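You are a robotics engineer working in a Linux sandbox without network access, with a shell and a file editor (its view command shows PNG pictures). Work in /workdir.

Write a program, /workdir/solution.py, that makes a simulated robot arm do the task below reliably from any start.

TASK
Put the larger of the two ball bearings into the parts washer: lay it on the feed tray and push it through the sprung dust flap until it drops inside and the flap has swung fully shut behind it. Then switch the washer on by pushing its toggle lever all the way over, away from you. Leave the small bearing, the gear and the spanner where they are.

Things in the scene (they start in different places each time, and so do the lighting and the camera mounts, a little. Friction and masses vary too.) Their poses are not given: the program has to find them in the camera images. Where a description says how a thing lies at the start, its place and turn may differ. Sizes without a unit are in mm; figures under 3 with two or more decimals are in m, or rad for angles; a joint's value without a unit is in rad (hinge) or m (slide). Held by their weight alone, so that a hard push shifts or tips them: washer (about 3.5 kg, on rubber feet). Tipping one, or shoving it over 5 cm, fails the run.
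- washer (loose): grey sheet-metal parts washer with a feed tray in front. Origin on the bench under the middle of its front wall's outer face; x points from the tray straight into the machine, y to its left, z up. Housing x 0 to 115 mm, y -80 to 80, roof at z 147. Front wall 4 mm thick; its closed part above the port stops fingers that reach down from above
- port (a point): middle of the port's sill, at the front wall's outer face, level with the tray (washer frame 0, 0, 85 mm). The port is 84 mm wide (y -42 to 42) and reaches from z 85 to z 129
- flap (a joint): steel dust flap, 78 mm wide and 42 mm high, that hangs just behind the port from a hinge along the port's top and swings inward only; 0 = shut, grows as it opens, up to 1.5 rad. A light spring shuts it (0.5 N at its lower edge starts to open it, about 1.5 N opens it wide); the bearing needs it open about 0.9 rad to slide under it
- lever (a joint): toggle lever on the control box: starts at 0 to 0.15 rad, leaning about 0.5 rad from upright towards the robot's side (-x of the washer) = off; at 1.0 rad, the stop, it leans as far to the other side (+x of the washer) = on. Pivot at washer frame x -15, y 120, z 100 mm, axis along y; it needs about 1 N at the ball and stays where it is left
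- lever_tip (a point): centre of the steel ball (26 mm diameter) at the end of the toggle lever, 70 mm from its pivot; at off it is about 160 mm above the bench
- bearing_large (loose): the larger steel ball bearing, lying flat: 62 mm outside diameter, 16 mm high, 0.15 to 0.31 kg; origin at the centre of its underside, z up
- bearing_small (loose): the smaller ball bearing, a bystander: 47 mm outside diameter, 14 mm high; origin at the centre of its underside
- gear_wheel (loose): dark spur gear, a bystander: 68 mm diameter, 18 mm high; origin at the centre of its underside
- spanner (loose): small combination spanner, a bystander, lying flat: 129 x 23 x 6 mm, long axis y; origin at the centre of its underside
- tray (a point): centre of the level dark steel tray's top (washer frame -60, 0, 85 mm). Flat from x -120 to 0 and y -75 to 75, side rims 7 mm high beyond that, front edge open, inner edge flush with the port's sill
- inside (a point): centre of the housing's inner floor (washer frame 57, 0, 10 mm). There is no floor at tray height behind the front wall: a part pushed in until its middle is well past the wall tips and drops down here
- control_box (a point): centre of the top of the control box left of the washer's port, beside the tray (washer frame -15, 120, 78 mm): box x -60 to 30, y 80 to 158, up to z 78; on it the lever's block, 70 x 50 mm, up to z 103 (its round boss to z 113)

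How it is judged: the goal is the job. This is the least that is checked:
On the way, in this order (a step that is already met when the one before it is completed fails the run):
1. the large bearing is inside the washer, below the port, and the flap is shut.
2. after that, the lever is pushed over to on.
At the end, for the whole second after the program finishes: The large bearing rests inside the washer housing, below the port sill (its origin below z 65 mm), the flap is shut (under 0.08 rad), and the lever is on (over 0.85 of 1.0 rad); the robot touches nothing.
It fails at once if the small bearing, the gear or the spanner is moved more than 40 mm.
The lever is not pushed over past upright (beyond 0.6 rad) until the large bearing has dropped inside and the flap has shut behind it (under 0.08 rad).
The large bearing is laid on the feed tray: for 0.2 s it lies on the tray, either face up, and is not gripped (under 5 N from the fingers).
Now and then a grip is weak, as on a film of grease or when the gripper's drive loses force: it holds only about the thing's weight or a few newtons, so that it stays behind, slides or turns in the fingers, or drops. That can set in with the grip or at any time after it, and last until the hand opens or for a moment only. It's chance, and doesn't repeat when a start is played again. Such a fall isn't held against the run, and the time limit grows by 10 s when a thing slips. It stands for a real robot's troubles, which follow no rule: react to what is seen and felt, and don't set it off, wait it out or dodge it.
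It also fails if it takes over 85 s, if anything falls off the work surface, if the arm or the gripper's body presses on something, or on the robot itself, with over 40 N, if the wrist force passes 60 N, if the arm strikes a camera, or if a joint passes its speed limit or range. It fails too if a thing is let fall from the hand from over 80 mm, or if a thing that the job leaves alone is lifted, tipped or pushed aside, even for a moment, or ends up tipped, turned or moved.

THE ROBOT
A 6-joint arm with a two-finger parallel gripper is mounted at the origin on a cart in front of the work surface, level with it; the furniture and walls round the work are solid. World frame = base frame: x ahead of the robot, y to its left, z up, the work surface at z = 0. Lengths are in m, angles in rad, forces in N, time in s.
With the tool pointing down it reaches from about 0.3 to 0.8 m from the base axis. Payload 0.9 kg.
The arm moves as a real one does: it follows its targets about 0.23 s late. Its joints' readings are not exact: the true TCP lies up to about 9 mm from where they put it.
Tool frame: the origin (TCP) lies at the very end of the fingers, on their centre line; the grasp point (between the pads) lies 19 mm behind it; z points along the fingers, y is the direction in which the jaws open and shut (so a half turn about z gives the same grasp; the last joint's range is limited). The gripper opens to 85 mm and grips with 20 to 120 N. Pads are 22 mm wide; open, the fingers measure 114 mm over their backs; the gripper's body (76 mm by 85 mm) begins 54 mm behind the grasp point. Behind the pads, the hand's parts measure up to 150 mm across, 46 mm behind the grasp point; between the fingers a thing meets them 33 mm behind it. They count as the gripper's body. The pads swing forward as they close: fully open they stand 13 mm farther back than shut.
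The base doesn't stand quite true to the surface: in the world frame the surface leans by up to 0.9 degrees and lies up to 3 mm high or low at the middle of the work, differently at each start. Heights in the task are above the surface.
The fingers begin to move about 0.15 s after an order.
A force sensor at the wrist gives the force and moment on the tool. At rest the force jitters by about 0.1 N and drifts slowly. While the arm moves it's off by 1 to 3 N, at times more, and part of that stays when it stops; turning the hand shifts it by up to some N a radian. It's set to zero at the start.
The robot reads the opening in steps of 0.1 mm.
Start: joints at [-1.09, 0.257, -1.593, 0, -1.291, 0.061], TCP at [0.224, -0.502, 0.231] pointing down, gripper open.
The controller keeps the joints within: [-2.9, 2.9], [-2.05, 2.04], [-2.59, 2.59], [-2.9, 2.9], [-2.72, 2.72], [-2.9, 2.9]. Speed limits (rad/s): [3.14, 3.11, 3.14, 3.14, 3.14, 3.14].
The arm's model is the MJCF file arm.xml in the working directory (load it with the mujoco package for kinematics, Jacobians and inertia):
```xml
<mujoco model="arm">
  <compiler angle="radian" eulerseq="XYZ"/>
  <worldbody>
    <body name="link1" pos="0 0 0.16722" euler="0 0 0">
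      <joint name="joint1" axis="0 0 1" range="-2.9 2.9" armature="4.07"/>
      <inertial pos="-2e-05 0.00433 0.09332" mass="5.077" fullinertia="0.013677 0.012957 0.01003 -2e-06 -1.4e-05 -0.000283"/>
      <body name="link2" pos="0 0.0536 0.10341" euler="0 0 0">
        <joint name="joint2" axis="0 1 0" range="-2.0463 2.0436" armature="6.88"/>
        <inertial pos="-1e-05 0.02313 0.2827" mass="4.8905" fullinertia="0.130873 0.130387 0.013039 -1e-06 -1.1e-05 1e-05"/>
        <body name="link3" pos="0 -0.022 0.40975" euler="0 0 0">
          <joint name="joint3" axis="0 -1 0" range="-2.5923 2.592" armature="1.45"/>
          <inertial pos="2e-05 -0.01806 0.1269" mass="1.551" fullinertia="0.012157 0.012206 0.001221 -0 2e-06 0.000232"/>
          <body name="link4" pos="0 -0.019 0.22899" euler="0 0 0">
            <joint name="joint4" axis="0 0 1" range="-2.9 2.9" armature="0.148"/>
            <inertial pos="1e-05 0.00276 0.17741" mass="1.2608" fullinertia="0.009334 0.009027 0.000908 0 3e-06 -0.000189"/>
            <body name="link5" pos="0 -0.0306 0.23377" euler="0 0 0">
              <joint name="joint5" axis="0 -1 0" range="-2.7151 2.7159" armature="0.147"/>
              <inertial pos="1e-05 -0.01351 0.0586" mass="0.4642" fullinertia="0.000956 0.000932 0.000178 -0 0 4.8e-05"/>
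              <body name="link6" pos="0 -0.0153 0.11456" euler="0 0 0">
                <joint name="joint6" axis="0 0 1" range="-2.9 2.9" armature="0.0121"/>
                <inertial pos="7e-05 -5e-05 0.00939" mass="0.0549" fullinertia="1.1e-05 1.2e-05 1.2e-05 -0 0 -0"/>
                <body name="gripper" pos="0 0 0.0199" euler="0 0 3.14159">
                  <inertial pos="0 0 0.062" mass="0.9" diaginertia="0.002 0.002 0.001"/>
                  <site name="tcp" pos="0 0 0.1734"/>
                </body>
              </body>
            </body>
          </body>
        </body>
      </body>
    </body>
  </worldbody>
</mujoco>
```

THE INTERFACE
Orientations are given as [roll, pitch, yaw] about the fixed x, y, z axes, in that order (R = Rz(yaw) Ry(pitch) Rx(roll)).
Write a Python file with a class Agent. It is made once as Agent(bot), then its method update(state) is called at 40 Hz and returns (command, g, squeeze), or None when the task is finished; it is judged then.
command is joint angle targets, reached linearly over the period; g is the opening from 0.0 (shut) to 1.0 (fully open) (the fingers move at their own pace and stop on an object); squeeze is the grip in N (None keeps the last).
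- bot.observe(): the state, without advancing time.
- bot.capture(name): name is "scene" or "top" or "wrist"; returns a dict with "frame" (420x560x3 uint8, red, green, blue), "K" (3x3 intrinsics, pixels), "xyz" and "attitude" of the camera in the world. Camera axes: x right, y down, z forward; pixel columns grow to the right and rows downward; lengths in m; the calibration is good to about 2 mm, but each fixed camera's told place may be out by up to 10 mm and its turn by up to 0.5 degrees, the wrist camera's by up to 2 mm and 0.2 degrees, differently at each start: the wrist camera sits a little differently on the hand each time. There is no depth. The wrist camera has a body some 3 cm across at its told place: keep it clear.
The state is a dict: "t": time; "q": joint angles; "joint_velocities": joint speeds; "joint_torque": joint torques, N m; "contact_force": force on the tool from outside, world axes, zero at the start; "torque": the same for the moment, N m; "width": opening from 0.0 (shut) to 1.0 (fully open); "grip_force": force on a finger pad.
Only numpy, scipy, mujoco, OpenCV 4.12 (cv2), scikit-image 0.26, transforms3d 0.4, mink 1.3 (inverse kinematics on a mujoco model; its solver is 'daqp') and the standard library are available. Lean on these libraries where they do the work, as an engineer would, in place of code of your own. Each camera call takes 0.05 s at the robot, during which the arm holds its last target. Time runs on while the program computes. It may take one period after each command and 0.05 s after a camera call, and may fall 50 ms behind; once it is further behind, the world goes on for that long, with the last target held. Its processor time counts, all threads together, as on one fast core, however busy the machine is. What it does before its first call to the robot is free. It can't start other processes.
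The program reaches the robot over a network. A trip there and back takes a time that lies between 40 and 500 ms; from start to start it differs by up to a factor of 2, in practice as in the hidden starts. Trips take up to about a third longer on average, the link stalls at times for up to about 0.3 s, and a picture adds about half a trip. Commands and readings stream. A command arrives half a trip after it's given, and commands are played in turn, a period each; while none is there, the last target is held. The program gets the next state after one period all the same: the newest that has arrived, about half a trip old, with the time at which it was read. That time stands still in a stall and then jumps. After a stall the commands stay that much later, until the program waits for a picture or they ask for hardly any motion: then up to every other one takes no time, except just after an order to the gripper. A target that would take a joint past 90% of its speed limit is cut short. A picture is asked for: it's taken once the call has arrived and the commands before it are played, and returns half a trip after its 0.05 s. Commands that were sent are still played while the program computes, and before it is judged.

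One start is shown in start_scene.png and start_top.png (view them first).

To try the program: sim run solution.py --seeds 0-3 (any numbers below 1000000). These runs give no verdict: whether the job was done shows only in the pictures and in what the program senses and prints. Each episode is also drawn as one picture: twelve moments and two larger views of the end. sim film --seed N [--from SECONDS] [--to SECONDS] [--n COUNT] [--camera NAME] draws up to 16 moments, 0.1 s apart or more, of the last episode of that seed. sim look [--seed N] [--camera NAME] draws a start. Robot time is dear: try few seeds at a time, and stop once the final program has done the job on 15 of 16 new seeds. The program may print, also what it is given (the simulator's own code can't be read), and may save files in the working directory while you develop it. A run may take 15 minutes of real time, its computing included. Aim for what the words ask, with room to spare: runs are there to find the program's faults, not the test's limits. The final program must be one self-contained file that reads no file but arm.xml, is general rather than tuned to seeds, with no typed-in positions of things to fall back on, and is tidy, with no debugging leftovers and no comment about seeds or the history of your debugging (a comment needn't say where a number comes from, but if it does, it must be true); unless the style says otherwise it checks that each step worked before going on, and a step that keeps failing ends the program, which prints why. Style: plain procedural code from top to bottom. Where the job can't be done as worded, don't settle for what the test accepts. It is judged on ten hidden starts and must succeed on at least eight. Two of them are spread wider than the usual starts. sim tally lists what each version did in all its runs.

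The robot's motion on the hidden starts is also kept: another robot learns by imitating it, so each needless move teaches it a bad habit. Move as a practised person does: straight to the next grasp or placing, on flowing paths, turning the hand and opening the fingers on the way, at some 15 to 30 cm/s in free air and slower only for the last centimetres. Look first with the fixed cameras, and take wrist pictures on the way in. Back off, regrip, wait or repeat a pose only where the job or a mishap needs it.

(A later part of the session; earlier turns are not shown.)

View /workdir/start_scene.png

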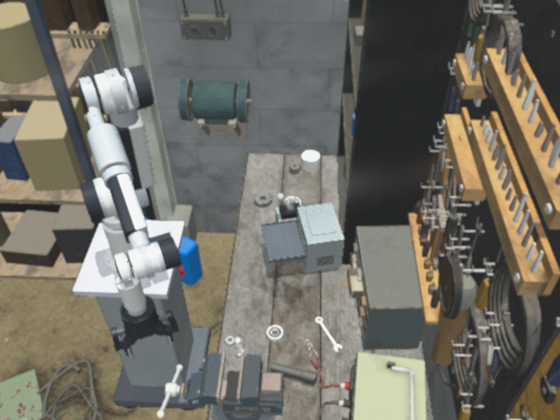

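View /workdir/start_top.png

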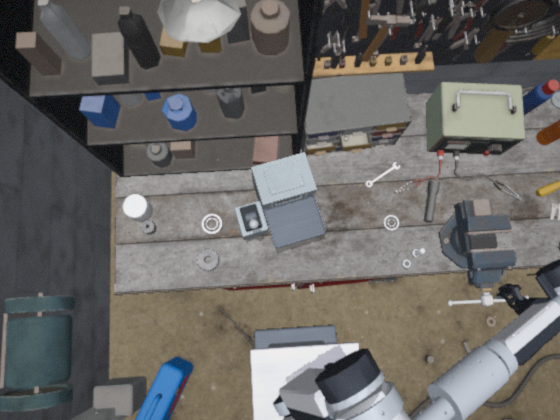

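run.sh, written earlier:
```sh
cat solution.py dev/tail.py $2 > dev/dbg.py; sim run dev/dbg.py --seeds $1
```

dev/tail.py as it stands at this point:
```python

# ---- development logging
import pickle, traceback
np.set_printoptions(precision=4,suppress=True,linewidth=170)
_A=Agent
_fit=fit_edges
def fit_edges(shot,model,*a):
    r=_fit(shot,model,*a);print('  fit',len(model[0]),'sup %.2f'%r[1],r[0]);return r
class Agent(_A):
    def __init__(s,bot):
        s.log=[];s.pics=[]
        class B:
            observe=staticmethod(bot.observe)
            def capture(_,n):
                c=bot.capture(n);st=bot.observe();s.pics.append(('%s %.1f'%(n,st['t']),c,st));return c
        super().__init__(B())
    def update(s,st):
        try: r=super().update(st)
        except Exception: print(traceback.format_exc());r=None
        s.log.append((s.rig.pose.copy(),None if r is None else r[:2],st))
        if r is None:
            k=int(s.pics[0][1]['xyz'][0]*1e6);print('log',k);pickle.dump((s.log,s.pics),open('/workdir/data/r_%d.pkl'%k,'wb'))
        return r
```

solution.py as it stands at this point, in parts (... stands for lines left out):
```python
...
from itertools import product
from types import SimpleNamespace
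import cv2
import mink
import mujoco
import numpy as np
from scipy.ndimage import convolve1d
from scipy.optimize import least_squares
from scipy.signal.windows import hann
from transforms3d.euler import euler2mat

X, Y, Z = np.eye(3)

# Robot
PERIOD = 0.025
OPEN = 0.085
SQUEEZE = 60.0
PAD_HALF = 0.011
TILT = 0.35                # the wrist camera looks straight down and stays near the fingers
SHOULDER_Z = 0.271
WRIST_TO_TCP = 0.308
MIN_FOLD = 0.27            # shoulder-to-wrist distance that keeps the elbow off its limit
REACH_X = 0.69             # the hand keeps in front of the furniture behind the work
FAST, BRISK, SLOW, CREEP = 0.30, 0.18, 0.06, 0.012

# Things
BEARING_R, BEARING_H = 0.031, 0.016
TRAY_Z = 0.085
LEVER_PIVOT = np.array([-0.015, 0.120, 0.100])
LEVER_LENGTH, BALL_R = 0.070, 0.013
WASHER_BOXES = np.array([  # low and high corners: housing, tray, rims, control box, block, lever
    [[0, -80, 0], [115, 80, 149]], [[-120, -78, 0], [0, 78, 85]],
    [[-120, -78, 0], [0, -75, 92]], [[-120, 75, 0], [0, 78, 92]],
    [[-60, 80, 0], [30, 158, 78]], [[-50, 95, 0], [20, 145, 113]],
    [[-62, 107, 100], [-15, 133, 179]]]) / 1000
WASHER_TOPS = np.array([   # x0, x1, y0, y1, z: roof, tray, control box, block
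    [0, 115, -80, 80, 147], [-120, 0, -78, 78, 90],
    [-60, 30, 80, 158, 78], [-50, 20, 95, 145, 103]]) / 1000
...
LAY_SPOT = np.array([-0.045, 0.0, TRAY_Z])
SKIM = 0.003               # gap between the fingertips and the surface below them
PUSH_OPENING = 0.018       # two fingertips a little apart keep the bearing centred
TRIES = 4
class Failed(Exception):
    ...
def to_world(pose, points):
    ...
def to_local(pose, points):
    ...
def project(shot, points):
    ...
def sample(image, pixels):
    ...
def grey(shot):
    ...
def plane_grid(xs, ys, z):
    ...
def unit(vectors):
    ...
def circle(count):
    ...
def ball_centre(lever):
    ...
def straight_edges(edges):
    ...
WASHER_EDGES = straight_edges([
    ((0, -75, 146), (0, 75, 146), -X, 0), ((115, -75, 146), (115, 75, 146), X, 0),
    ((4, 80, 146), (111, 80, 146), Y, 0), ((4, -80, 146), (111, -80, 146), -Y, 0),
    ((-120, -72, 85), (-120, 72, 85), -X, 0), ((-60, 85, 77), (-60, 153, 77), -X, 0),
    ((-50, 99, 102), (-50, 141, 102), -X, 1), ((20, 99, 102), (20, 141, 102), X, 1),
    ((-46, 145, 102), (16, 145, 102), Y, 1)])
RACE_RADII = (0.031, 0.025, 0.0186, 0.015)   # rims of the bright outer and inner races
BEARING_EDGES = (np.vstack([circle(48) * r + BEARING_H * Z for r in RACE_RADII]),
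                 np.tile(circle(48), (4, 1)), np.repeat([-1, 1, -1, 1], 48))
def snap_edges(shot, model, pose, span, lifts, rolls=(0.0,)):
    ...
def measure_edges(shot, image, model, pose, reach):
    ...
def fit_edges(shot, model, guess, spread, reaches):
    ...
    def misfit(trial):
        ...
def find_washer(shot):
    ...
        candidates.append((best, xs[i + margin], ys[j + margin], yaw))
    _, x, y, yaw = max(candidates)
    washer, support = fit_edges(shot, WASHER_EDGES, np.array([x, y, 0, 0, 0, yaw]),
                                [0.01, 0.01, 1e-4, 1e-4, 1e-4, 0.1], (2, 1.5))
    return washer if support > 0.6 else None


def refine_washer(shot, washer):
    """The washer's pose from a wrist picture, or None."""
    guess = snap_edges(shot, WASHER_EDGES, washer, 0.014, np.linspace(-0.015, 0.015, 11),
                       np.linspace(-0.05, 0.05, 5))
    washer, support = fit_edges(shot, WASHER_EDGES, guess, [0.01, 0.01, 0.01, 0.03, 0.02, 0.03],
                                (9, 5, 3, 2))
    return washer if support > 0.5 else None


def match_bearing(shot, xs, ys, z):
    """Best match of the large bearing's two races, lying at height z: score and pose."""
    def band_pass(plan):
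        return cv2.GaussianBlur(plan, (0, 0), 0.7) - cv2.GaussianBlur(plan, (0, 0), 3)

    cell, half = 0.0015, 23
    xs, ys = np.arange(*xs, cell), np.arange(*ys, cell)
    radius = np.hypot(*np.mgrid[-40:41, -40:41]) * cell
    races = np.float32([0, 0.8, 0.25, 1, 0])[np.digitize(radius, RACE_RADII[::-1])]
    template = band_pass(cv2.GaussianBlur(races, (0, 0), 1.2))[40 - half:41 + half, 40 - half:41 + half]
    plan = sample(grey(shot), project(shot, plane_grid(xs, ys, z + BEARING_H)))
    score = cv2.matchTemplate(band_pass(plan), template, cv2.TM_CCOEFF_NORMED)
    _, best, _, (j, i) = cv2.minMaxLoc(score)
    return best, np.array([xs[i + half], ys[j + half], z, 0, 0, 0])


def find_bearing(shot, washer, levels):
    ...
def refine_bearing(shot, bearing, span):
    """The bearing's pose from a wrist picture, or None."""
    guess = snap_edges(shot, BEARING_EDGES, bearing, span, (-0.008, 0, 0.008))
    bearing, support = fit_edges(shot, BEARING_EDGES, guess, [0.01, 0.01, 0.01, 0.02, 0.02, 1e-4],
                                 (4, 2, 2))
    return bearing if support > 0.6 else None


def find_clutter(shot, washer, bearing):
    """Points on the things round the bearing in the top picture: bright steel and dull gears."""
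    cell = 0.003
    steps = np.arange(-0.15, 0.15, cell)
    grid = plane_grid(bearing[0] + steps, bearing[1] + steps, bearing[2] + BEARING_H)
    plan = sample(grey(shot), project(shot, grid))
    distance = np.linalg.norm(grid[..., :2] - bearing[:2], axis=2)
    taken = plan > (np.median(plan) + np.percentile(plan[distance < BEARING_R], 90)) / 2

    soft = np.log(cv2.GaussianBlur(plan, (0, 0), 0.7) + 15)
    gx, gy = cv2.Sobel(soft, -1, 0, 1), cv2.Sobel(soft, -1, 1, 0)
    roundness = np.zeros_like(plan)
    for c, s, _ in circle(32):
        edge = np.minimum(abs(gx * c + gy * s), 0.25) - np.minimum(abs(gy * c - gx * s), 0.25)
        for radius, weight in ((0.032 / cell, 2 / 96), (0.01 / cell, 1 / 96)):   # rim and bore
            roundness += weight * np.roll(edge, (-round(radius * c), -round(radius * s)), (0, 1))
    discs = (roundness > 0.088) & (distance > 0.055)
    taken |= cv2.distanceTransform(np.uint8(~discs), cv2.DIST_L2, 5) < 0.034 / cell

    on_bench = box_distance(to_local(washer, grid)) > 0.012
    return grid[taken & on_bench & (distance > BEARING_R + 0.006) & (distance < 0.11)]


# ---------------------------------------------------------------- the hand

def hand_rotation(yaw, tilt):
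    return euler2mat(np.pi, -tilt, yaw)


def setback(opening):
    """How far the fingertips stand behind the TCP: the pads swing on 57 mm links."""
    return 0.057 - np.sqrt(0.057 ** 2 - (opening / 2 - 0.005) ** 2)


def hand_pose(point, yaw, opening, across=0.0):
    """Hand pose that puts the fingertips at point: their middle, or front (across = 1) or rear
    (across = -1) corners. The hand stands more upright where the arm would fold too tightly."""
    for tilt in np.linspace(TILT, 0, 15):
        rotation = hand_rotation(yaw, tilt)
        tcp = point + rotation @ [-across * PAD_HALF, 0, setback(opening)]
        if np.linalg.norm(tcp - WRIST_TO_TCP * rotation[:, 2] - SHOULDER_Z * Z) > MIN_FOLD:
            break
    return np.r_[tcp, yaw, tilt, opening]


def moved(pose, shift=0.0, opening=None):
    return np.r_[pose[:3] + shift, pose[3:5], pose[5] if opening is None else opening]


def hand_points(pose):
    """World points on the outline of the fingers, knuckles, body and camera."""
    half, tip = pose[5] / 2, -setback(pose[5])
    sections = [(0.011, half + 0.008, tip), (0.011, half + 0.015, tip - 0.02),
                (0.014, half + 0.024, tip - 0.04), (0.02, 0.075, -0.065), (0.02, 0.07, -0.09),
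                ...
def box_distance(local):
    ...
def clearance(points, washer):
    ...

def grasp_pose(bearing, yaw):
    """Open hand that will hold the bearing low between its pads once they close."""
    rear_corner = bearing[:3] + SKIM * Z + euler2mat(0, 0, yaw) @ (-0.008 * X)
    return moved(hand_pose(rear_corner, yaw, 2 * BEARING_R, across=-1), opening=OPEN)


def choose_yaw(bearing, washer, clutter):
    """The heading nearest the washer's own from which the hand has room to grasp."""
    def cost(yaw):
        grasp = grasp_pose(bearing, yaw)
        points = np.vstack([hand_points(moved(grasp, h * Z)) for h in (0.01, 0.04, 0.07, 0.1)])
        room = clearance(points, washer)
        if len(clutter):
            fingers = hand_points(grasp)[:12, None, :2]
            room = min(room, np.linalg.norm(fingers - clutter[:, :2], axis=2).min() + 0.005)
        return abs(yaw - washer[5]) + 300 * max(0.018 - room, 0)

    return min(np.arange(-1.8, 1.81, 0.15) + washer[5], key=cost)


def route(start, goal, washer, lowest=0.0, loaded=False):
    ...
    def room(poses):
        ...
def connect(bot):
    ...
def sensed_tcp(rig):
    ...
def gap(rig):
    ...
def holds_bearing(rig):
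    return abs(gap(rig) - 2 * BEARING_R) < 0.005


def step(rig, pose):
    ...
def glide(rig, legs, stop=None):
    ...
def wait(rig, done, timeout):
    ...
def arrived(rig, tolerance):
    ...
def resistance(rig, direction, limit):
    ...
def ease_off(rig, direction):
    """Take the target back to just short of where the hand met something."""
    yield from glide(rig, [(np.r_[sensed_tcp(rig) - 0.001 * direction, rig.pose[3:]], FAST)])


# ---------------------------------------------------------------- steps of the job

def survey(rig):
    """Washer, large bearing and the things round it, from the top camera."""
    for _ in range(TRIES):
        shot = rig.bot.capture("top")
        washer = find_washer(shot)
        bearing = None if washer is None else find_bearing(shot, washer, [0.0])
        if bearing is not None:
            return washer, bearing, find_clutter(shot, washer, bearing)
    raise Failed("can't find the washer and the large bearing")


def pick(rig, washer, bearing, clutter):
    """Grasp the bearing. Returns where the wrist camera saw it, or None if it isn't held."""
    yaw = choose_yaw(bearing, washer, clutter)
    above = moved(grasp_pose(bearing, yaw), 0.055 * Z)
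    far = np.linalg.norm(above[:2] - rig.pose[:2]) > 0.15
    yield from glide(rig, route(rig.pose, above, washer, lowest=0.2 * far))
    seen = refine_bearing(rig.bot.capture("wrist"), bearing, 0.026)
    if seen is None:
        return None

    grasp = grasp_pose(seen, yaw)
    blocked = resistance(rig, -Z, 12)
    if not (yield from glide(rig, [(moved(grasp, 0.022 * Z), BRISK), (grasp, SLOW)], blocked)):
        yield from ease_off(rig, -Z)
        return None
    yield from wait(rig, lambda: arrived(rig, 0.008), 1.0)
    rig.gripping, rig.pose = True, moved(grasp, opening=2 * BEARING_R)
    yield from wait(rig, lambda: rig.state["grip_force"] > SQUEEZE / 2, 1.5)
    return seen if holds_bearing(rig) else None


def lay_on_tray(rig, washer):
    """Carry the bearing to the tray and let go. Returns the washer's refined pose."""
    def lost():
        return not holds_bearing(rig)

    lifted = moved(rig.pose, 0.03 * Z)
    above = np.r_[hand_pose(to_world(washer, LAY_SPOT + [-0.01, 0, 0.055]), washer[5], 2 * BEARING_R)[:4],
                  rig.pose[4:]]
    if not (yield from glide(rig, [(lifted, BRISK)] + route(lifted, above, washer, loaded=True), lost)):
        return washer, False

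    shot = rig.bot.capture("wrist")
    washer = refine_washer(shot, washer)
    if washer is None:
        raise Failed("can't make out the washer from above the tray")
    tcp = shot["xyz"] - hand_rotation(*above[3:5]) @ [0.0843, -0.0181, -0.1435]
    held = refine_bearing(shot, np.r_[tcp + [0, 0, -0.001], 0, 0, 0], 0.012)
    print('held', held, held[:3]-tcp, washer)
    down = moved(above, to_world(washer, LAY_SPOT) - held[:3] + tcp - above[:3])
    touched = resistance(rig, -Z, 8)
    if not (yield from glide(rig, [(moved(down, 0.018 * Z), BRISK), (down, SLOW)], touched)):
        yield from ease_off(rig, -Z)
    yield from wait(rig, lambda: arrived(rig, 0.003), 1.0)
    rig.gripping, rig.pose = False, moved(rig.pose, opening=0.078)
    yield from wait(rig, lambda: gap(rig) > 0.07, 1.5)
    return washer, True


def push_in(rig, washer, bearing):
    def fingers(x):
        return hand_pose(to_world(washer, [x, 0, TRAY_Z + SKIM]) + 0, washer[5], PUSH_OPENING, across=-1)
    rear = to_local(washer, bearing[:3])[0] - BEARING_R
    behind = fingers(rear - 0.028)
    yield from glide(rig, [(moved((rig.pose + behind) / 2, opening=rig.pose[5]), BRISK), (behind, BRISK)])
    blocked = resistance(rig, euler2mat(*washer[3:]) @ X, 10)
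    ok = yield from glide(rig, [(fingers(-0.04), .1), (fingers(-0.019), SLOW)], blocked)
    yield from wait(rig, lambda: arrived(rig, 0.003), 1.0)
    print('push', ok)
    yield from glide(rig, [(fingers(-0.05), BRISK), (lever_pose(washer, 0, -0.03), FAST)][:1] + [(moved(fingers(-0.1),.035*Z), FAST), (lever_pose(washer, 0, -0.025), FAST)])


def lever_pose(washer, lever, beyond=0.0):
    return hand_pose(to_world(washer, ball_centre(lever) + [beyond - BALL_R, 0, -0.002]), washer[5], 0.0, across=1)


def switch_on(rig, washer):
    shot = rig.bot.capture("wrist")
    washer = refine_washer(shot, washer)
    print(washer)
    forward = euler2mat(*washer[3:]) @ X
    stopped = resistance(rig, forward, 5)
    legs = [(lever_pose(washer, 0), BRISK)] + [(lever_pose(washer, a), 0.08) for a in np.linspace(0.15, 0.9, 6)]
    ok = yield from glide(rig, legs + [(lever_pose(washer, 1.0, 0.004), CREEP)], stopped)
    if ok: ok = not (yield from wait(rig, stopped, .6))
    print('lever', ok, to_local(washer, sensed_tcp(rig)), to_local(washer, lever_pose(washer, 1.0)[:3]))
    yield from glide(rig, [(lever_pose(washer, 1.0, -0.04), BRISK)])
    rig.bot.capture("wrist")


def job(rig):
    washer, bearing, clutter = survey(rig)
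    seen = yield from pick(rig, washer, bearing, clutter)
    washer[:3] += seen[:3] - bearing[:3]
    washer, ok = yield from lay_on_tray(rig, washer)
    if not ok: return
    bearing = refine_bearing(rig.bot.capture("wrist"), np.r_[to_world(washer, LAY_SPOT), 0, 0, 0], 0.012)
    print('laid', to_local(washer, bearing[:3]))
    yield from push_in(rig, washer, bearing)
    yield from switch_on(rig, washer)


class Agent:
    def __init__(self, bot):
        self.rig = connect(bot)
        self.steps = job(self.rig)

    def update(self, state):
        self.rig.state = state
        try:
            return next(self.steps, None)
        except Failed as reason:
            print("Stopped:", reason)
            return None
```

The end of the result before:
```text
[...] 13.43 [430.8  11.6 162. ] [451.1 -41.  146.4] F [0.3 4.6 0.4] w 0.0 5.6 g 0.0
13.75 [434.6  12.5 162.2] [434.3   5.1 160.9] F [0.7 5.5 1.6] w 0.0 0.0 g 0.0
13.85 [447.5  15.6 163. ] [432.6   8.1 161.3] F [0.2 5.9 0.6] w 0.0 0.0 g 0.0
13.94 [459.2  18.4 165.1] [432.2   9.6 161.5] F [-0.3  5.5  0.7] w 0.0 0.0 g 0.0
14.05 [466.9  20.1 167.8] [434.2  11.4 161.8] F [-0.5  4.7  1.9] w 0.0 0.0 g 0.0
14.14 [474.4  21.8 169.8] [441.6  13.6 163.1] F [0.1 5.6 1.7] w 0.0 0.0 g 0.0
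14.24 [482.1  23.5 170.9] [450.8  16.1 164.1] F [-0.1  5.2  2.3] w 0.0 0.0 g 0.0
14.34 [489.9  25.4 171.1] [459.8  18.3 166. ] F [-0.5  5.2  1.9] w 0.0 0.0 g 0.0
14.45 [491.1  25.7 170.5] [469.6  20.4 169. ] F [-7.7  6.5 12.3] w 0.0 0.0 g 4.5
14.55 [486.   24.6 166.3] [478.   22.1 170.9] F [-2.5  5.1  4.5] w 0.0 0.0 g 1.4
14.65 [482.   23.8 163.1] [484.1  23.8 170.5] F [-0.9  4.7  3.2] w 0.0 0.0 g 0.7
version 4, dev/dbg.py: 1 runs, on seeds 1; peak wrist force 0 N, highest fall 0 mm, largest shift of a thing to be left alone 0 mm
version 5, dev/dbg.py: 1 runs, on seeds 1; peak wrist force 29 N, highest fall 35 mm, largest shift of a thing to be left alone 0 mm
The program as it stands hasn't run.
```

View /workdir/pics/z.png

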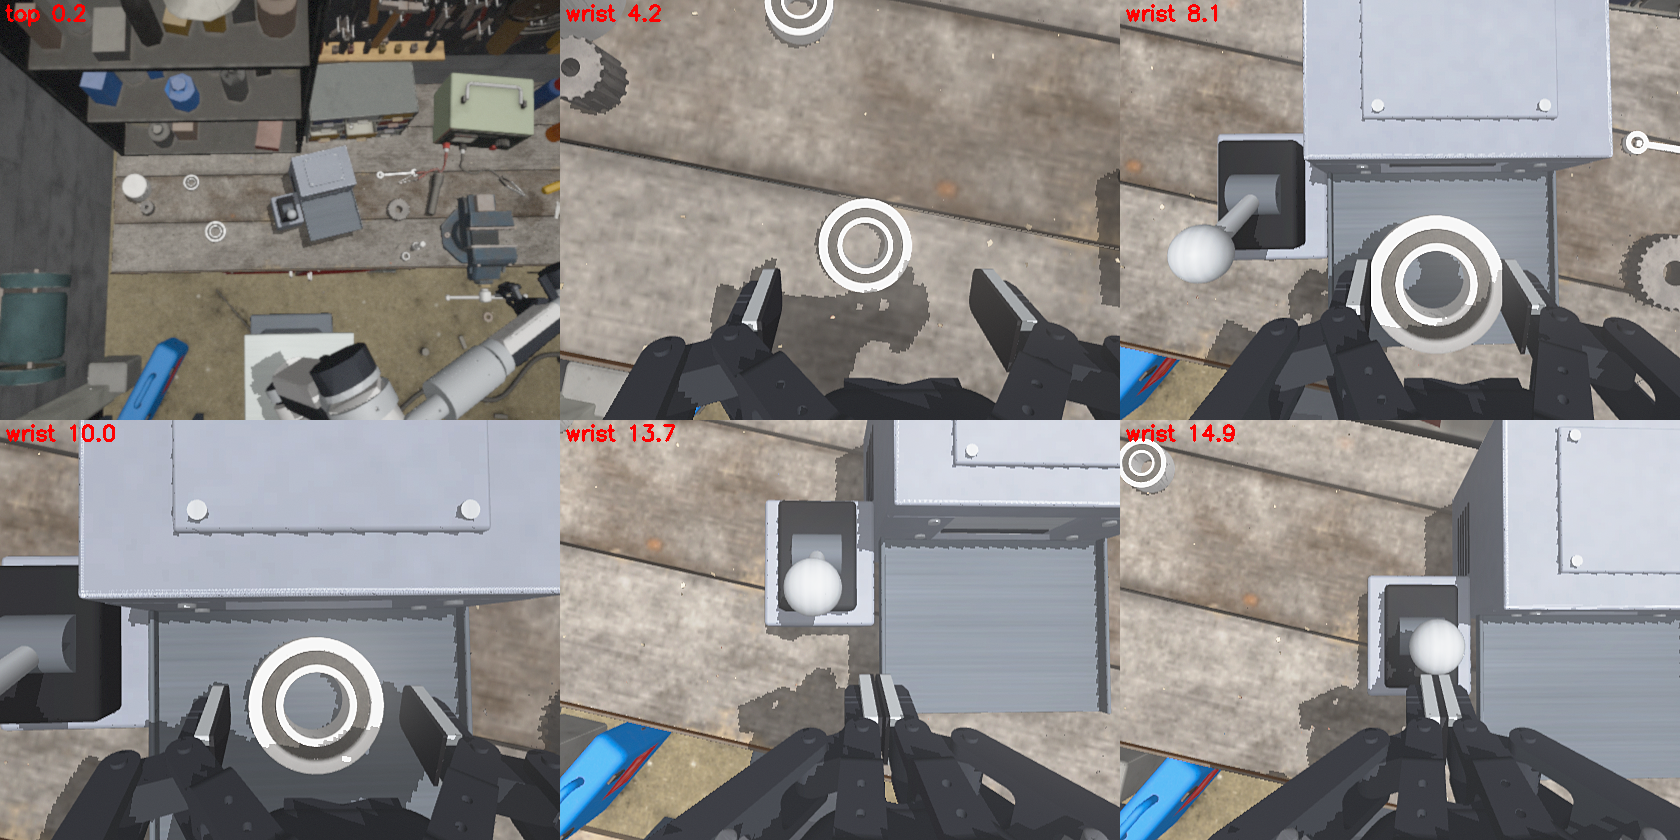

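```bash
cd /workdir; cat > dev/t6.py <<'E'
import sys,pickle,glob,time;sys.path.insert(0,'.')
from solution import *
np.set_printoptions(precision=1,suppress=True,linewidth=200)
ims=[]
def lever(shot,washer):
    image=np.log(shot['frame'].astype('f4')+30);sc=[]
    A=np.arange(-.1,1.11,.01)
    for a in A:
        c=to_world(washer,ball_centre(a));v=unit(c-shot['xyz']);e=unit(np.cross(v,Y));ring=circle(40)@[e,np.cross(v,e),v]
        i,o=(sample(image,project(shot,c+ring*r)[None]) for r in(BALL_R-.001,BALL_R+.001))
        sc.append(np.minimum(np.linalg.norm(i-o,axis=2),.3).mean())
    sc=np.array(sc);k=sc.argmax();return A[k],sc[k],sc[abs(A-A[k])>.1].max()
for fn,ks in(('data/ex_297691.pkl',(6,9)),('data/ex_285803.pkl',(6,9)),('data/r_297691.pkl',(4,5))):
    pics=pickle.load(open(fn,'rb'))[1];w0=find_washer(pics[0][1])
    for k in ks:
        c=pics[k][1];w=refine_washer(c,w0)
        if w is None: print('none');continue
        zs=np.arange(.15,.07,-.00025);ys=np.arange(.06,-.06,-.00025);P=np.dstack(np.meshgrid([0.],ys,zs,indexing='ij')).reshape(3,-1) 
        Zg,Yg=np.meshgrid(zs,ys,indexing='ij');P=np.dstack([Zg*0+.005,Yg,Zg])
        im=sample(c['frame'],project(c,to_world(w,P)))[...,::-1].copy()
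        for z in(.085,.095,.105,.129): cv2.line(im,(0,int((.15-z)*4000)),(20,int((.15-z)*4000)),(0,0,255))
        ims.append(im);print(to_local(w,c['xyz'])*1e3,np.round(lever(c,w),2))
cv2.imwrite('pics/z.png',np.vstack([np.hstack(ims[:3]),np.hstack(ims[-3:])]))
E
python dev/t6.py
```

View /workdir/pics/z.png

```text
[-71.6  34.8 277.1] [0.1 0.2 0.1]
[-98.1 154.5 314.8] [0.1 0.2 0.2]
[-54.9  20.7 275.5] [-0.   0.1  0.1]
[-72.  143.2 312.3] [0.  0.3 0.2]
[-63.6 113.8 311.1] [0.1 0.3 0.2]
[-12.2 144.  323.5] [0.4 0.2 0.2]
```

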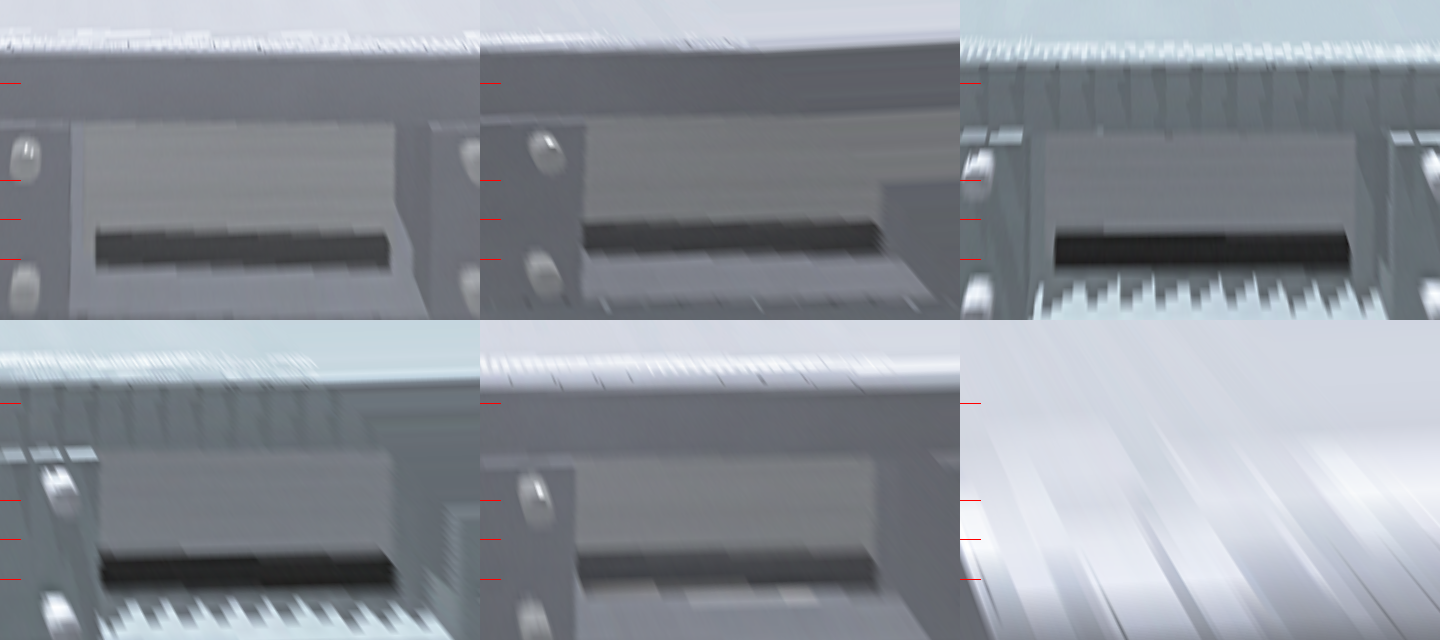

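```bash
cd /workdir; python - <<'E'
s=open('solution.py').read()
s=s[:s.index('\ndef survey(rig):')]
s=s.replace("SQUEEZE = 60.0","SQUEEZE = 30.0")
s=s.replace("TILT = 0.35 ","TCP_IN_CAMERA = np.array([0.0182, 0.0332, 0.1631])\nTILT = 0.35 ")
s=s.replace("0.30, 0.18, 0.06, 0.012","0.30, 0.18, 0.06, 0.008")
s=s.replace("TRIES = 4","LANDING_LEVELS = (0.0, 0.018, TRAY_Z, 0.108, 0.147)   # bench, gear, tray, lever block, roof\nTRIES = 4")
s=s.replace("return abs(gap(rig) - 2 * BEARING_R) < 0.005","return -0.007 < gap(rig) - 2 * BEARING_R < 0.004")
s=s.replace("[0.01, 0.01, 0.01, 0.02, 0.02, 1e-4]","[0.01, 0.01, 0.01, 0.05, 0.05, 1e-4]")
a=s.index('def refine_washer');b=s.index('def match_bearing')
s=s[:a]+'''def refine_washer(shot, washer):
    """The washer's pose from a wrist picture, or None. Each try searches more widely."""
    lifts, rolls = np.linspace(-0.015, 0.015, 11), np.linspace(-0.05, 0.05, 5)
    for search in ((0.004, (-0.003, 0, 0.003)), (0.012, lifts, rolls), (0.028, lifts, rolls)):
        fitted, support = fit_edges(shot, WASHER_EDGES, snap_edges(shot, WASHER_EDGES, washer, *search),
                                    [0.01, 0.01, 0.01, 0.03, 0.02, 0.03], (9, 5, 3, 2))
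        if support > (0.7 if len(search) == 2 else 0.55):
            return fitted
    return None


'''+s[b:]
a=s.index('def find_clutter');b=s.index('# ---------------------------------------------------------------- the hand')
s=s[:a]+'''def find_clutter(shot, washer, bearing):
    """Points on the other things on the bench in the top picture: bright steel and dull gears."""
    cell = 0.003
    grid = plane_grid(np.arange(0.32, 0.71, cell), np.arange(-0.52, 0.57, cell), BEARING_H)
    plan = sample(grey(shot), project(shot, grid))
    distance = np.linalg.norm(grid[..., :2] - bearing[:2], axis=2)
    bright = plan > (np.median(plan) + np.percentile(plan[distance < BEARING_R], 90)) / 2

    soft = np.log(cv2.GaussianBlur(plan, (0, 0), 0.7) + 15)
    gx, gy = cv2.Sobel(soft, -1, 0, 1), cv2.Sobel(soft, -1, 1, 0)
    roundness = np.zeros_like(plan)
    for c, s, _ in circle(32):
        edge = np.minimum(abs(gx * c + gy * s), 0.25) - np.minimum(abs(gy * c - gx * s), 0.25)
        for radius, weight in ((0.032 / cell, 2 / 96), (0.01 / cell, 1 / 96)):   # rim and bore
            roundness += weight * np.roll(edge, (-round(radius * c), -round(radius * s)), (0, 1))
    centres = (roundness > 0.088) & (distance > 0.055)
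    gears = cv2.distanceTransform(np.uint8(~centres), cv2.DIST_L2, 5) < 0.034 / cell

    points = grid[(bright | gears) & (distance > BEARING_R + 0.006)]
    return points[box_distance(to_local(washer, points)) > 0.012]


def flap_is_shut(shot, washer):
    """A shut flap shows its dark lip just above the sill, under a lighter plate."""
    heights = np.arange(0.076, 0.116, 0.001)
    face = np.array([[(0.005, y, z) for y in np.linspace(-0.015, 0.025, 21)] for z in heights])
    profile = np.median(sample(grey(shot), project(shot, to_world(washer, face))), axis=1)
    lip = heights[profile.argmin()]
    plate = profile[(heights > lip + 0.008) & (heights < lip + 0.018)]
    return 0.08 < lip < 0.097 and plate.min() > 1.2 * profile.min()


def lever_angle(shot, washer):
    """The lever's angle at which the outline of its ball best matches the picture."""
    image = np.log(shot["frame"].astype(np.float32) + 30)

    def outline_contrast(lever):
        centre = to_world(washer, ball_centre(lever))
        view = unit(centre - shot["xyz"])
        side = unit(np.cross(view, Y))
        ring = circle(40) @ [side, np.cross(view, side), view]
        inner, outer = (sample(image, project(shot, centre + ring * radius)[None])
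                        for radius in (BALL_R - 0.001, BALL_R + 0.001))
        return np.minimum(np.linalg.norm(inner - outer, axis=2), 0.3).mean()

    return max(np.arange(-0.05, 1.06, 0.01), key=outline_contrast)


'''+s[b:]
s=s.replace('''    def cost(yaw):
        grasp''','''    clutter = clutter[np.linalg.norm(clutter[:, :2] - bearing[:2], axis=1) < 0.1]

    def cost(yaw):
        grasp''')
s=s.replace('''def choose_yaw(''','''def push_pose(washer, x):
    """Fingertips skimming the tray on the port's centre line, their front at the washer's x."""
    rear_corner = to_world(washer, [x - 2 * PAD_HALF * np.cos(TILT), 0, TRAY_Z + SKIM])
    return hand_pose(rear_corner, washer[5], PUSH_OPENING, across=-1)


def lever_pose(washer, lever, ahead=0.0):
    """Shut fingers against the ball. They rise as the lever turns, so that the ball rolls on them
    towards their tips and friction can't jam it."""
    normal, down = np.cos(TILT) * X + np.sin(TILT) * Z, np.sin(TILT) * X - np.cos(TILT) * Z
    corner = ball_centre(lever) + BALL_R * ((0.95 - lever) * down - normal) + ahead * X
    return hand_pose(to_world(washer, corner), washer[5], 0.0, across=1)


def choose_yaw(''')
s+='''
def survey(rig):
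    """Find the washer, the large bearing and the other things with the top camera."""
    for _ in range(TRIES):
        shot = rig.bot.capture("top")
        washer = find_washer(shot)
        bearing = None if washer is None else find_bearing(shot, washer, [0.0])
        if bearing is not None:
            return SimpleNamespace(washer=washer, bearing=bearing, aligned=False,
                                   clutter=find_clutter(shot, washer, bearing))
    raise Failed("the washer and the large bearing aren't both to be seen")


def look_at_washer(rig, scene):
    """Take a wrist picture, correct the washer's pose from it and return it."""
    for _ in range(TRIES):
        shot = rig.bot.capture("wrist")
        washer = refine_washer(shot, scene.washer)
        if washer is not None:
            scene.washer = washer
            return shot
    raise Failed("the wrist camera can't make out the washer")


def pick(rig, scene):
    """Grasp the bearing. True if it is firmly held."""
    yaw = choose_yaw(scene.bearing, scene.washer, scene.clutter)
    above = moved(grasp_pose(scene.bearing, yaw), 0.055 * Z)
    far = np.linalg.norm(above[:2] - rig.pose[:2]) > 0.15
    yield from glide(rig, route(rig.pose, above, scene.washer, lowest=0.2 if far else 0.0))
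    seen = refine_bearing(rig.bot.capture("wrist"), scene.bearing, 0.028)
    if seen is None:
        return False
    if not scene.aligned:   # the top camera's error is much the same for all that it saw
        error = seen[:3] - scene.bearing[:3]
        scene.washer[:3] += error
        scene.clutter += error
    scene.bearing, scene.aligned = seen, True

    grasp = grasp_pose(seen, yaw)
    if not (yield from glide(rig, [(moved(grasp, 0.022 * Z), BRISK), (grasp, SLOW)],
                             resistance(rig, -Z, 10))):
        yield from ease_off(rig, -Z)
        return False
    yield from wait(rig, lambda: arrived(rig, 0.01), 1.0)
    rig.gripping, rig.pose = True, moved(grasp, opening=2 * BEARING_R)
    firm = yield from wait(rig, lambda: rig.state["grip_force"] > SQUEEZE / 2, 1.3)
    return firm and holds_bearing(rig)


def let_go(rig, opening):
    rig.gripping, rig.pose = False, moved(rig.pose, opening=opening)
    if not (yield from wait(rig, lambda: gap(rig) > 2 * BEARING_R + 0.005, 3.0)):
        raise Failed("the gripper doesn't open")


def lay_on_tray(rig, scene):
    """Carry the bearing to the tray and let go. True if it is seen lying before the port."""
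    def lost():
        return not holds_bearing(rig)

    offset = scene.bearing[:3] - rig.pose[:3]
    lifted = moved(rig.pose, 0.03 * Z)
    above = np.r_[to_world(scene.washer, LAY_SPOT + [-0.01, 0, 0.055]), scene.washer[5], rig.pose[4:]]
    legs = [(lifted, BRISK)] + route(lifted, above, scene.washer, loaded=True)
    if not (yield from glide(rig, legs, lost)):
        return False

    shot = look_at_washer(rig, scene)
    tcp = to_world(np.r_[shot["xyz"], shot["attitude"]], TCP_IN_CAMERA)
    held = refine_bearing(shot, np.r_[tcp + offset, 0, 0, 0], 0.012)
    if held is None:
        offset = offset - 0.008 * Z   # allow for its having slid or turned in the fingers
    else:
        offset = held[:3] - tcp - BEARING_R * max(np.hypot(*held[3:5]) - 0.05, 0) * Z
    down = np.r_[to_world(scene.washer, LAY_SPOT) - offset, scene.washer[5], above[4:]]
    touched = resistance(rig, -Z, 8)
    yield from glide(rig, [(moved(down, 0.022 * Z), BRISK), (down, SLOW)], lambda: touched() or lost())
    yield from wait(rig, lambda: arrived(rig, 0.005) or touched() or lost(), 1.0)
    if lost():
        yield from glide(rig, [(moved(rig.pose, 0.05 * Z), FAST)])
        return False
    if touched():
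        yield from ease_off(rig, -Z)
    yield from let_go(rig, 0.078)

    laid = refine_bearing(rig.bot.capture("wrist"), np.r_[to_world(scene.washer, LAY_SPOT), 0, 0, 0], 0.012)
    if laid is None:
        return False
    scene.bearing = laid
    return bool(np.all(abs(to_local(scene.washer, laid[:3]) - LAY_SPOT) < (0.012, 0.007, 0.006)))


def push_in(rig, scene):
    """Push the bearing through the port and move on to the lever, from where the flap is in view.
    Returns the lever's angle once the flap is shut, or None if the bearing is left on the tray."""
    behind = push_pose(scene.washer, to_local(scene.washer, scene.bearing[:3])[0] - BEARING_R - 0.006)
    legs = [(moved(0.4 * rig.pose + 0.6 * behind, opening=rig.pose[5]), BRISK), (behind, BRISK)]
    for depth in (0.0, 0.003, 0.005):
        washer = scene.washer
        forward = euler2mat(*washer[3:]) @ X
        jammed = resistance(rig, forward, 10)
        legs += [(push_pose(washer, -0.03), 0.09), (push_pose(washer, depth), SLOW)]
        if (yield from glide(rig, legs, jammed)):
            yield from wait(rig, lambda: arrived(rig, 0.008) or jammed(), 1.0)
        if jammed():
            yield from ease_off(rig, forward)
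        yield from glide(rig, [(moved(push_pose(washer, -0.03), 0.008 * Z), BRISK),
                               (moved(push_pose(washer, -0.085), 0.04 * Z), FAST),
                               (lever_pose(washer, 0.0, -0.028), FAST)])

        shot = look_at_washer(rig, scene)
        x, y, z = to_world(scene.washer, LAY_SPOT)
        score, left = match_bearing(shot, (x - 0.09, x + 0.07), (y - 0.09, y + 0.09), z)
        if score > 0.6 and to_local(scene.washer, left[:3])[0] < -BEARING_R:
            return None
        if flap_is_shut(shot, scene.washer):
            return lever_angle(shot, scene.washer)
        print("The flap isn't shut: pushing again.")
        behind = push_pose(scene.washer, -0.075)
        legs = [(moved(push_pose(scene.washer, -0.09), 0.04 * Z), FAST), (behind, BRISK)]
    raise Failed("the flap doesn't shut behind the bearing")


def find_again(rig, scene):
    """Open the hand, lift it clear and look where the bearing has got to."""
    def spot(camera):
        return find_bearing(rig.bot.capture(camera), scene.washer, LANDING_LEVELS)

    yield from let_go(rig, OPEN)
    rise = max(scene.bearing[2] + 0.07 - rig.pose[2], 0.0)
    yield from glide(rig, [(moved(rig.pose, rise * Z), BRISK)])
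    bearing = spot("wrist")
    if bearing is None:
        bearing = spot("top")
    if bearing is None:   # the arm may be hiding it
        aside = hand_pose(np.array([0.3, np.copysign(0.3, rig.pose[1]), 0.24]), rig.pose[3], OPEN)
        yield from glide(rig, route(rig.pose, aside, scene.washer))
        bearing = spot("top")
    if bearing is None:
        raise Failed("the large bearing is no longer to be seen lying flat")
    scene.bearing = bearing


def switch_on(rig, scene, lever):
    """Push the lever from the given angle to its stop, draw back and check that it is on."""
    for _ in range(TRIES):
        washer = scene.washer
        forward = euler2mat(*washer[3:]) @ X
        start = np.clip(lever - 0.1, 0.0, 0.8)
        legs = [(lever_pose(washer, start, -0.004), BRISK)]
        legs += [(lever_pose(washer, angle), 0.08) for angle in np.linspace(start, 0.94, 8)]
        legs += [(lever_pose(washer, 1.0, 0.002), CREEP)]
        jammed, resists = resistance(rig, forward, 12), resistance(rig, forward, 3.5)
        near_stop = lever_pose(washer, 0.88)[:3]

        def stopped():
            return jammed() or (resists() and (sensed_tcp(rig) - near_stop) @ forward > 0)

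        if (yield from glide(rig, legs, stopped)):
            yield from wait(rig, lambda: arrived(rig, 0.0015) or stopped(), 0.6)
        clear = np.r_[sensed_tcp(rig) - 0.04 * forward + 0.015 * Z, rig.pose[3:]]
        rig.pose = np.r_[sensed_tcp(rig), rig.pose[3:]]
        yield from glide(rig, [(clear, BRISK)])

        lever = lever_angle(look_at_washer(rig, scene), scene.washer)
        if lever > 0.92:
            return
        print(f"The lever stands at {lever:.2f} rad: pushing again.")
    raise Failed("the lever doesn't go over")


def job(rig):
    scene = survey(rig)
    for _ in range(TRIES):
        if not (yield from pick(rig, scene)):
            print("No firm grasp of the bearing: looking again.")
        elif not (yield from lay_on_tray(rig, scene)):
            print("The bearing slipped on its way to the port: looking again.")
        elif (lever := (yield from push_in(rig, scene))) is None:
            print("The bearing was left on the tray: looking again.")
        else:
            break
        yield from find_again(rig, scene)
    else:
        raise Failed("the bearing doesn't get into the washer")
    yield from switch_on(rig, scene, lever)
    print("Done: the bearing is in, the flap is shut and the lever is on.")


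class Agent:
    def __init__(self, bot):
        self.rig = connect(bot)
        self.steps = job(self.rig)

    def update(self, state):
        self.rig.state = state
        try:
            return next(self.steps, None)
        except Failed as reason:
            print(f"Stopped: {reason}.")
            return None
'''
open('solution.py','w').write(s)
t=open('dev/tail.py').read()
t=t.replace("class Agent(_A):",'''_la=lever_angle
def lever_angle(*a):
    r=_la(*a);print('  lever %.2f'%r);return r
_fl=flap_is_shut
def flap_is_shut(shot,washer):
    heights = np.arange(0.076, 0.116, 0.001)
    face = np.array([[(0.005, y, z) for y in np.linspace(-0.015, 0.025, 21)] for z in heights])
    profile = np.median(sample(grey(shot), project(shot, to_world(washer, face))), axis=1)
    r=_fl(shot,washer);print('  flap',r,'%.3f'%heights[profile.argmin()],profile[::3].astype(int));return r
_pi=push_in
def push_in(rig,scene):
    print('  laid',to_local(scene.washer,scene.bearing[:3]));return _pi(rig,scene)
class Agent(_A):''')
t=t.replace("print('log',k)","F=np.array([x[2]['contact_force'] for x in s.log]);T=np.array([x[2]['t'] for x in s.log]);n=np.linalg.norm(F-np.median(F,0),axis=1);print('log',k,'F>7:',[(round(float(T[i]),1),int(n[i])) for i in range(1,len(n)-1) if n[i]>7 and n[i]==n[max(i-20,0):i+20].max()])")
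open('dev/tail.py','w').write(t)
E
sh dev/run.sh 0-3
```

```text
seed 0: ran (16.98 s, 0.29 s of it while the program computed)
  peaks (forces smoothed over 0.04 s; joint_speed as a share of its limit): {'wrist_N': 10.86, 'joint_speed': 0.33}
  printed:
      fit 214 sup 0.98 [ 0.5653 -0.0651  0.      0.     -0.     -0.2517]
      fit 192 sup 0.97 [ 0.5708  0.1958  0.008   0.0198 -0.0026  0.    ]
      fit 214 sup 0.79 [ 0.566  -0.0552  0.0047  0.0413 -0.0051 -0.2336]
      fit 192 sup 0.76 [ 0.5055 -0.0332  0.1642  0.0171 -0.0075 -0.    ]
      fit 192 sup 0.81 [ 0.5208 -0.0478  0.0881  0.0443 -0.0163 -0.    ]
      laid [-0.0452  0.0001  0.0837]
      fit 214 sup 0.77 [ 0.5659 -0.0537  0.0043  0.0485 -0.0027 -0.2349]
      flap True 0.087 [211 139 128  69  38  45 108 129 128 126 126 126 126 127]
      lever 0.00
      fit 214 sup 0.68 [ 0.5663 -0.0531  0.0045  0.0546 -0.0061 -0.2351]
      fit 214 sup 0.68 [ 0.5663 -0.0531  0.0045  0.0546 -0.0061 -0.2351]
      lever 0.98
    Done: the bearing is in, the flap is shut and the lever is on.
    log 285803 F>7: [(5.5, 17)]
seed 1: ran (21.36 s, 0.4 s of it while the program computed)
  peaks (forces smoothed over 0.04 s; joint_speed as a share of its limit): {'wrist_N': 17.32, 'joint_speed': 0.3}
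  printed:
      fit 214 sup 0.99 [ 0.5401 -0.073  -0.      0.     -0.      0.2188]
      fit 192 sup 1.00 [0.455  0.2517 0.0048 0.009  0.0067 0.    ]
    The bearing slipped on its way to the port: looking again.
      fit 192 sup 1.00 [0.4549 0.2494 0.0046 0.0125 0.0049 0.    ]
      fit 214 sup 0.69 [ 0.5502 -0.0786  0.0021  0.0313  0.0083  0.2324]
      fit 214 sup 0.69 [ 0.5502 -0.0786  0.0021  0.0313  0.0083  0.2324]
      fit 192 sup 0.95 [ 0.488  -0.0749  0.1573  0.016  -0.0069 -0.    ]
      fit 192 sup 0.99 [ 0.5074 -0.0916  0.0865  0.0365  0.0072  0.    ]
      laid [-0.0453 -0.0002  0.0841]
      fit 214 sup 0.79 [ 0.5504 -0.0773  0.0036  0.0362  0.0047  0.2307]
      flap True 0.086 [135 138 126  69  69  84 120 124 123 123 125 126 124 122]
      lever 0.07
      fit 214 sup 0.66 [ 0.5505 -0.0765  0.003   0.0381  0.0042  0.2292]
      fit 214 sup 0.66 [ 0.5505 -0.0765  0.003   0.0381  0.0042  0.2292]
      lever 0.98
    Done: the bearing is in, the flap is shut and the lever is on.
    log 297691 F>7: [(5.5, 22), (9.5, 18)]
seed 2: ran (15.38 s, 0.17 s of it while the program computed)
  peaks (forces smoothed over 0.04 s; joint_speed as a share of its limit): {'wrist_N': 14.47, 'joint_speed': 0.25}
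  printed:
      fit 214 sup 0.93 [ 0.5459 -0.03    0.      0.      0.     -0.2124]
      fit 192 sup 1.00 [ 0.5143 -0.2042 -0.0001  0.0196 -0.0113  0.    ]
      fit 214 sup 0.81 [ 0.5443 -0.0229  0.0004  0.0413 -0.0105 -0.1999]
      fit 192 sup 0.95 [ 0.4864 -0.0342  0.1546 -0.008  -0.0199  0.    ]
      fit 192 sup 0.98 [ 0.4982 -0.0162  0.0837  0.0389 -0.0221 -0.    ]
      laid [-0.0457  0.0009  0.0838]
      fit 214 sup 0.87 [ 0.5428 -0.0211 -0.0009  0.0442  0.0051 -0.2015]
      flap True 0.088 [228 227 196  85  25  39  70 106 104 103 104 106 105 104]
      lever 0.04
      fit 214 sup 0.63 [ 0.5438 -0.0206  0.0006  0.0539 -0.0086 -0.2007]
      fit 214 sup 0.64 [ 0.5392 -0.0209  0.0042  0.0434  0.0218 -0.2025]
      lever 0.95
    Done: the bearing is in, the flap is shut and the lever is on.
    log 266259 F>7: [(4.2, 21), (13.5, 7)]
seed 3: ran (17.52 s, 0.32 s of it while the program computed)
  peaks (forces smoothed over 0.04 s; joint_speed as a share of its limit): {'wrist_N': 15.04, 'joint_speed': 0.32}
  printed:
      fit 214 sup 0.99 [ 0.5146 -0.0132  0.      0.      0.      0.0332]
      fit 192 sup 0.95 [ 0.4271  0.3715  0.0018 -0.0001 -0.0108  0.    ]
      fit 214 sup 0.70 [ 0.5226  0.003   0.0003  0.0354 -0.0242  0.0472]
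      fit 214 sup 0.69 [ 0.5225  0.003   0.0003  0.0354 -0.0241  0.0472]
      fit 192 sup 0.70 [ 0.4555  0.0163  0.1556  0.0164 -0.0306  0.    ]
      fit 192 sup 0.80 [ 0.4756 -0.0021  0.0833  0.0446 -0.0225  0.    ]
      laid [-0.0451  0.0002  0.0841]
      fit 214 sup 0.79 [ 0.5227  0.0038  0.0016  0.0364 -0.0274  0.0452]
      flap True 0.084 [132 126  76  39  43  72 122 122 122 123 122 122 123 118]
      lever 0.15
      fit 214 sup 0.69 [ 0.5223  0.0049  0.0003  0.0446 -0.0234  0.0459]
      fit 214 sup 0.69 [ 0.5223  0.0049  0.0003  0.0447 -0.0234  0.0459]
      lever 0.98
    Done: the bearing is in, the flap is shut and the lever is on.
    log 263596 F>7: [(5.8, 15)]
seed 0 drawn, picture: /workdir/pics/film_32_0.png
seed 1 drawn, picture: /workdir/pics/film_32_1.png
seed 2 drawn, picture: /workdir/pics/film_32_2.png
seed 3 drawn, picture: /workdir/pics/film_32_3.png
4 run
```

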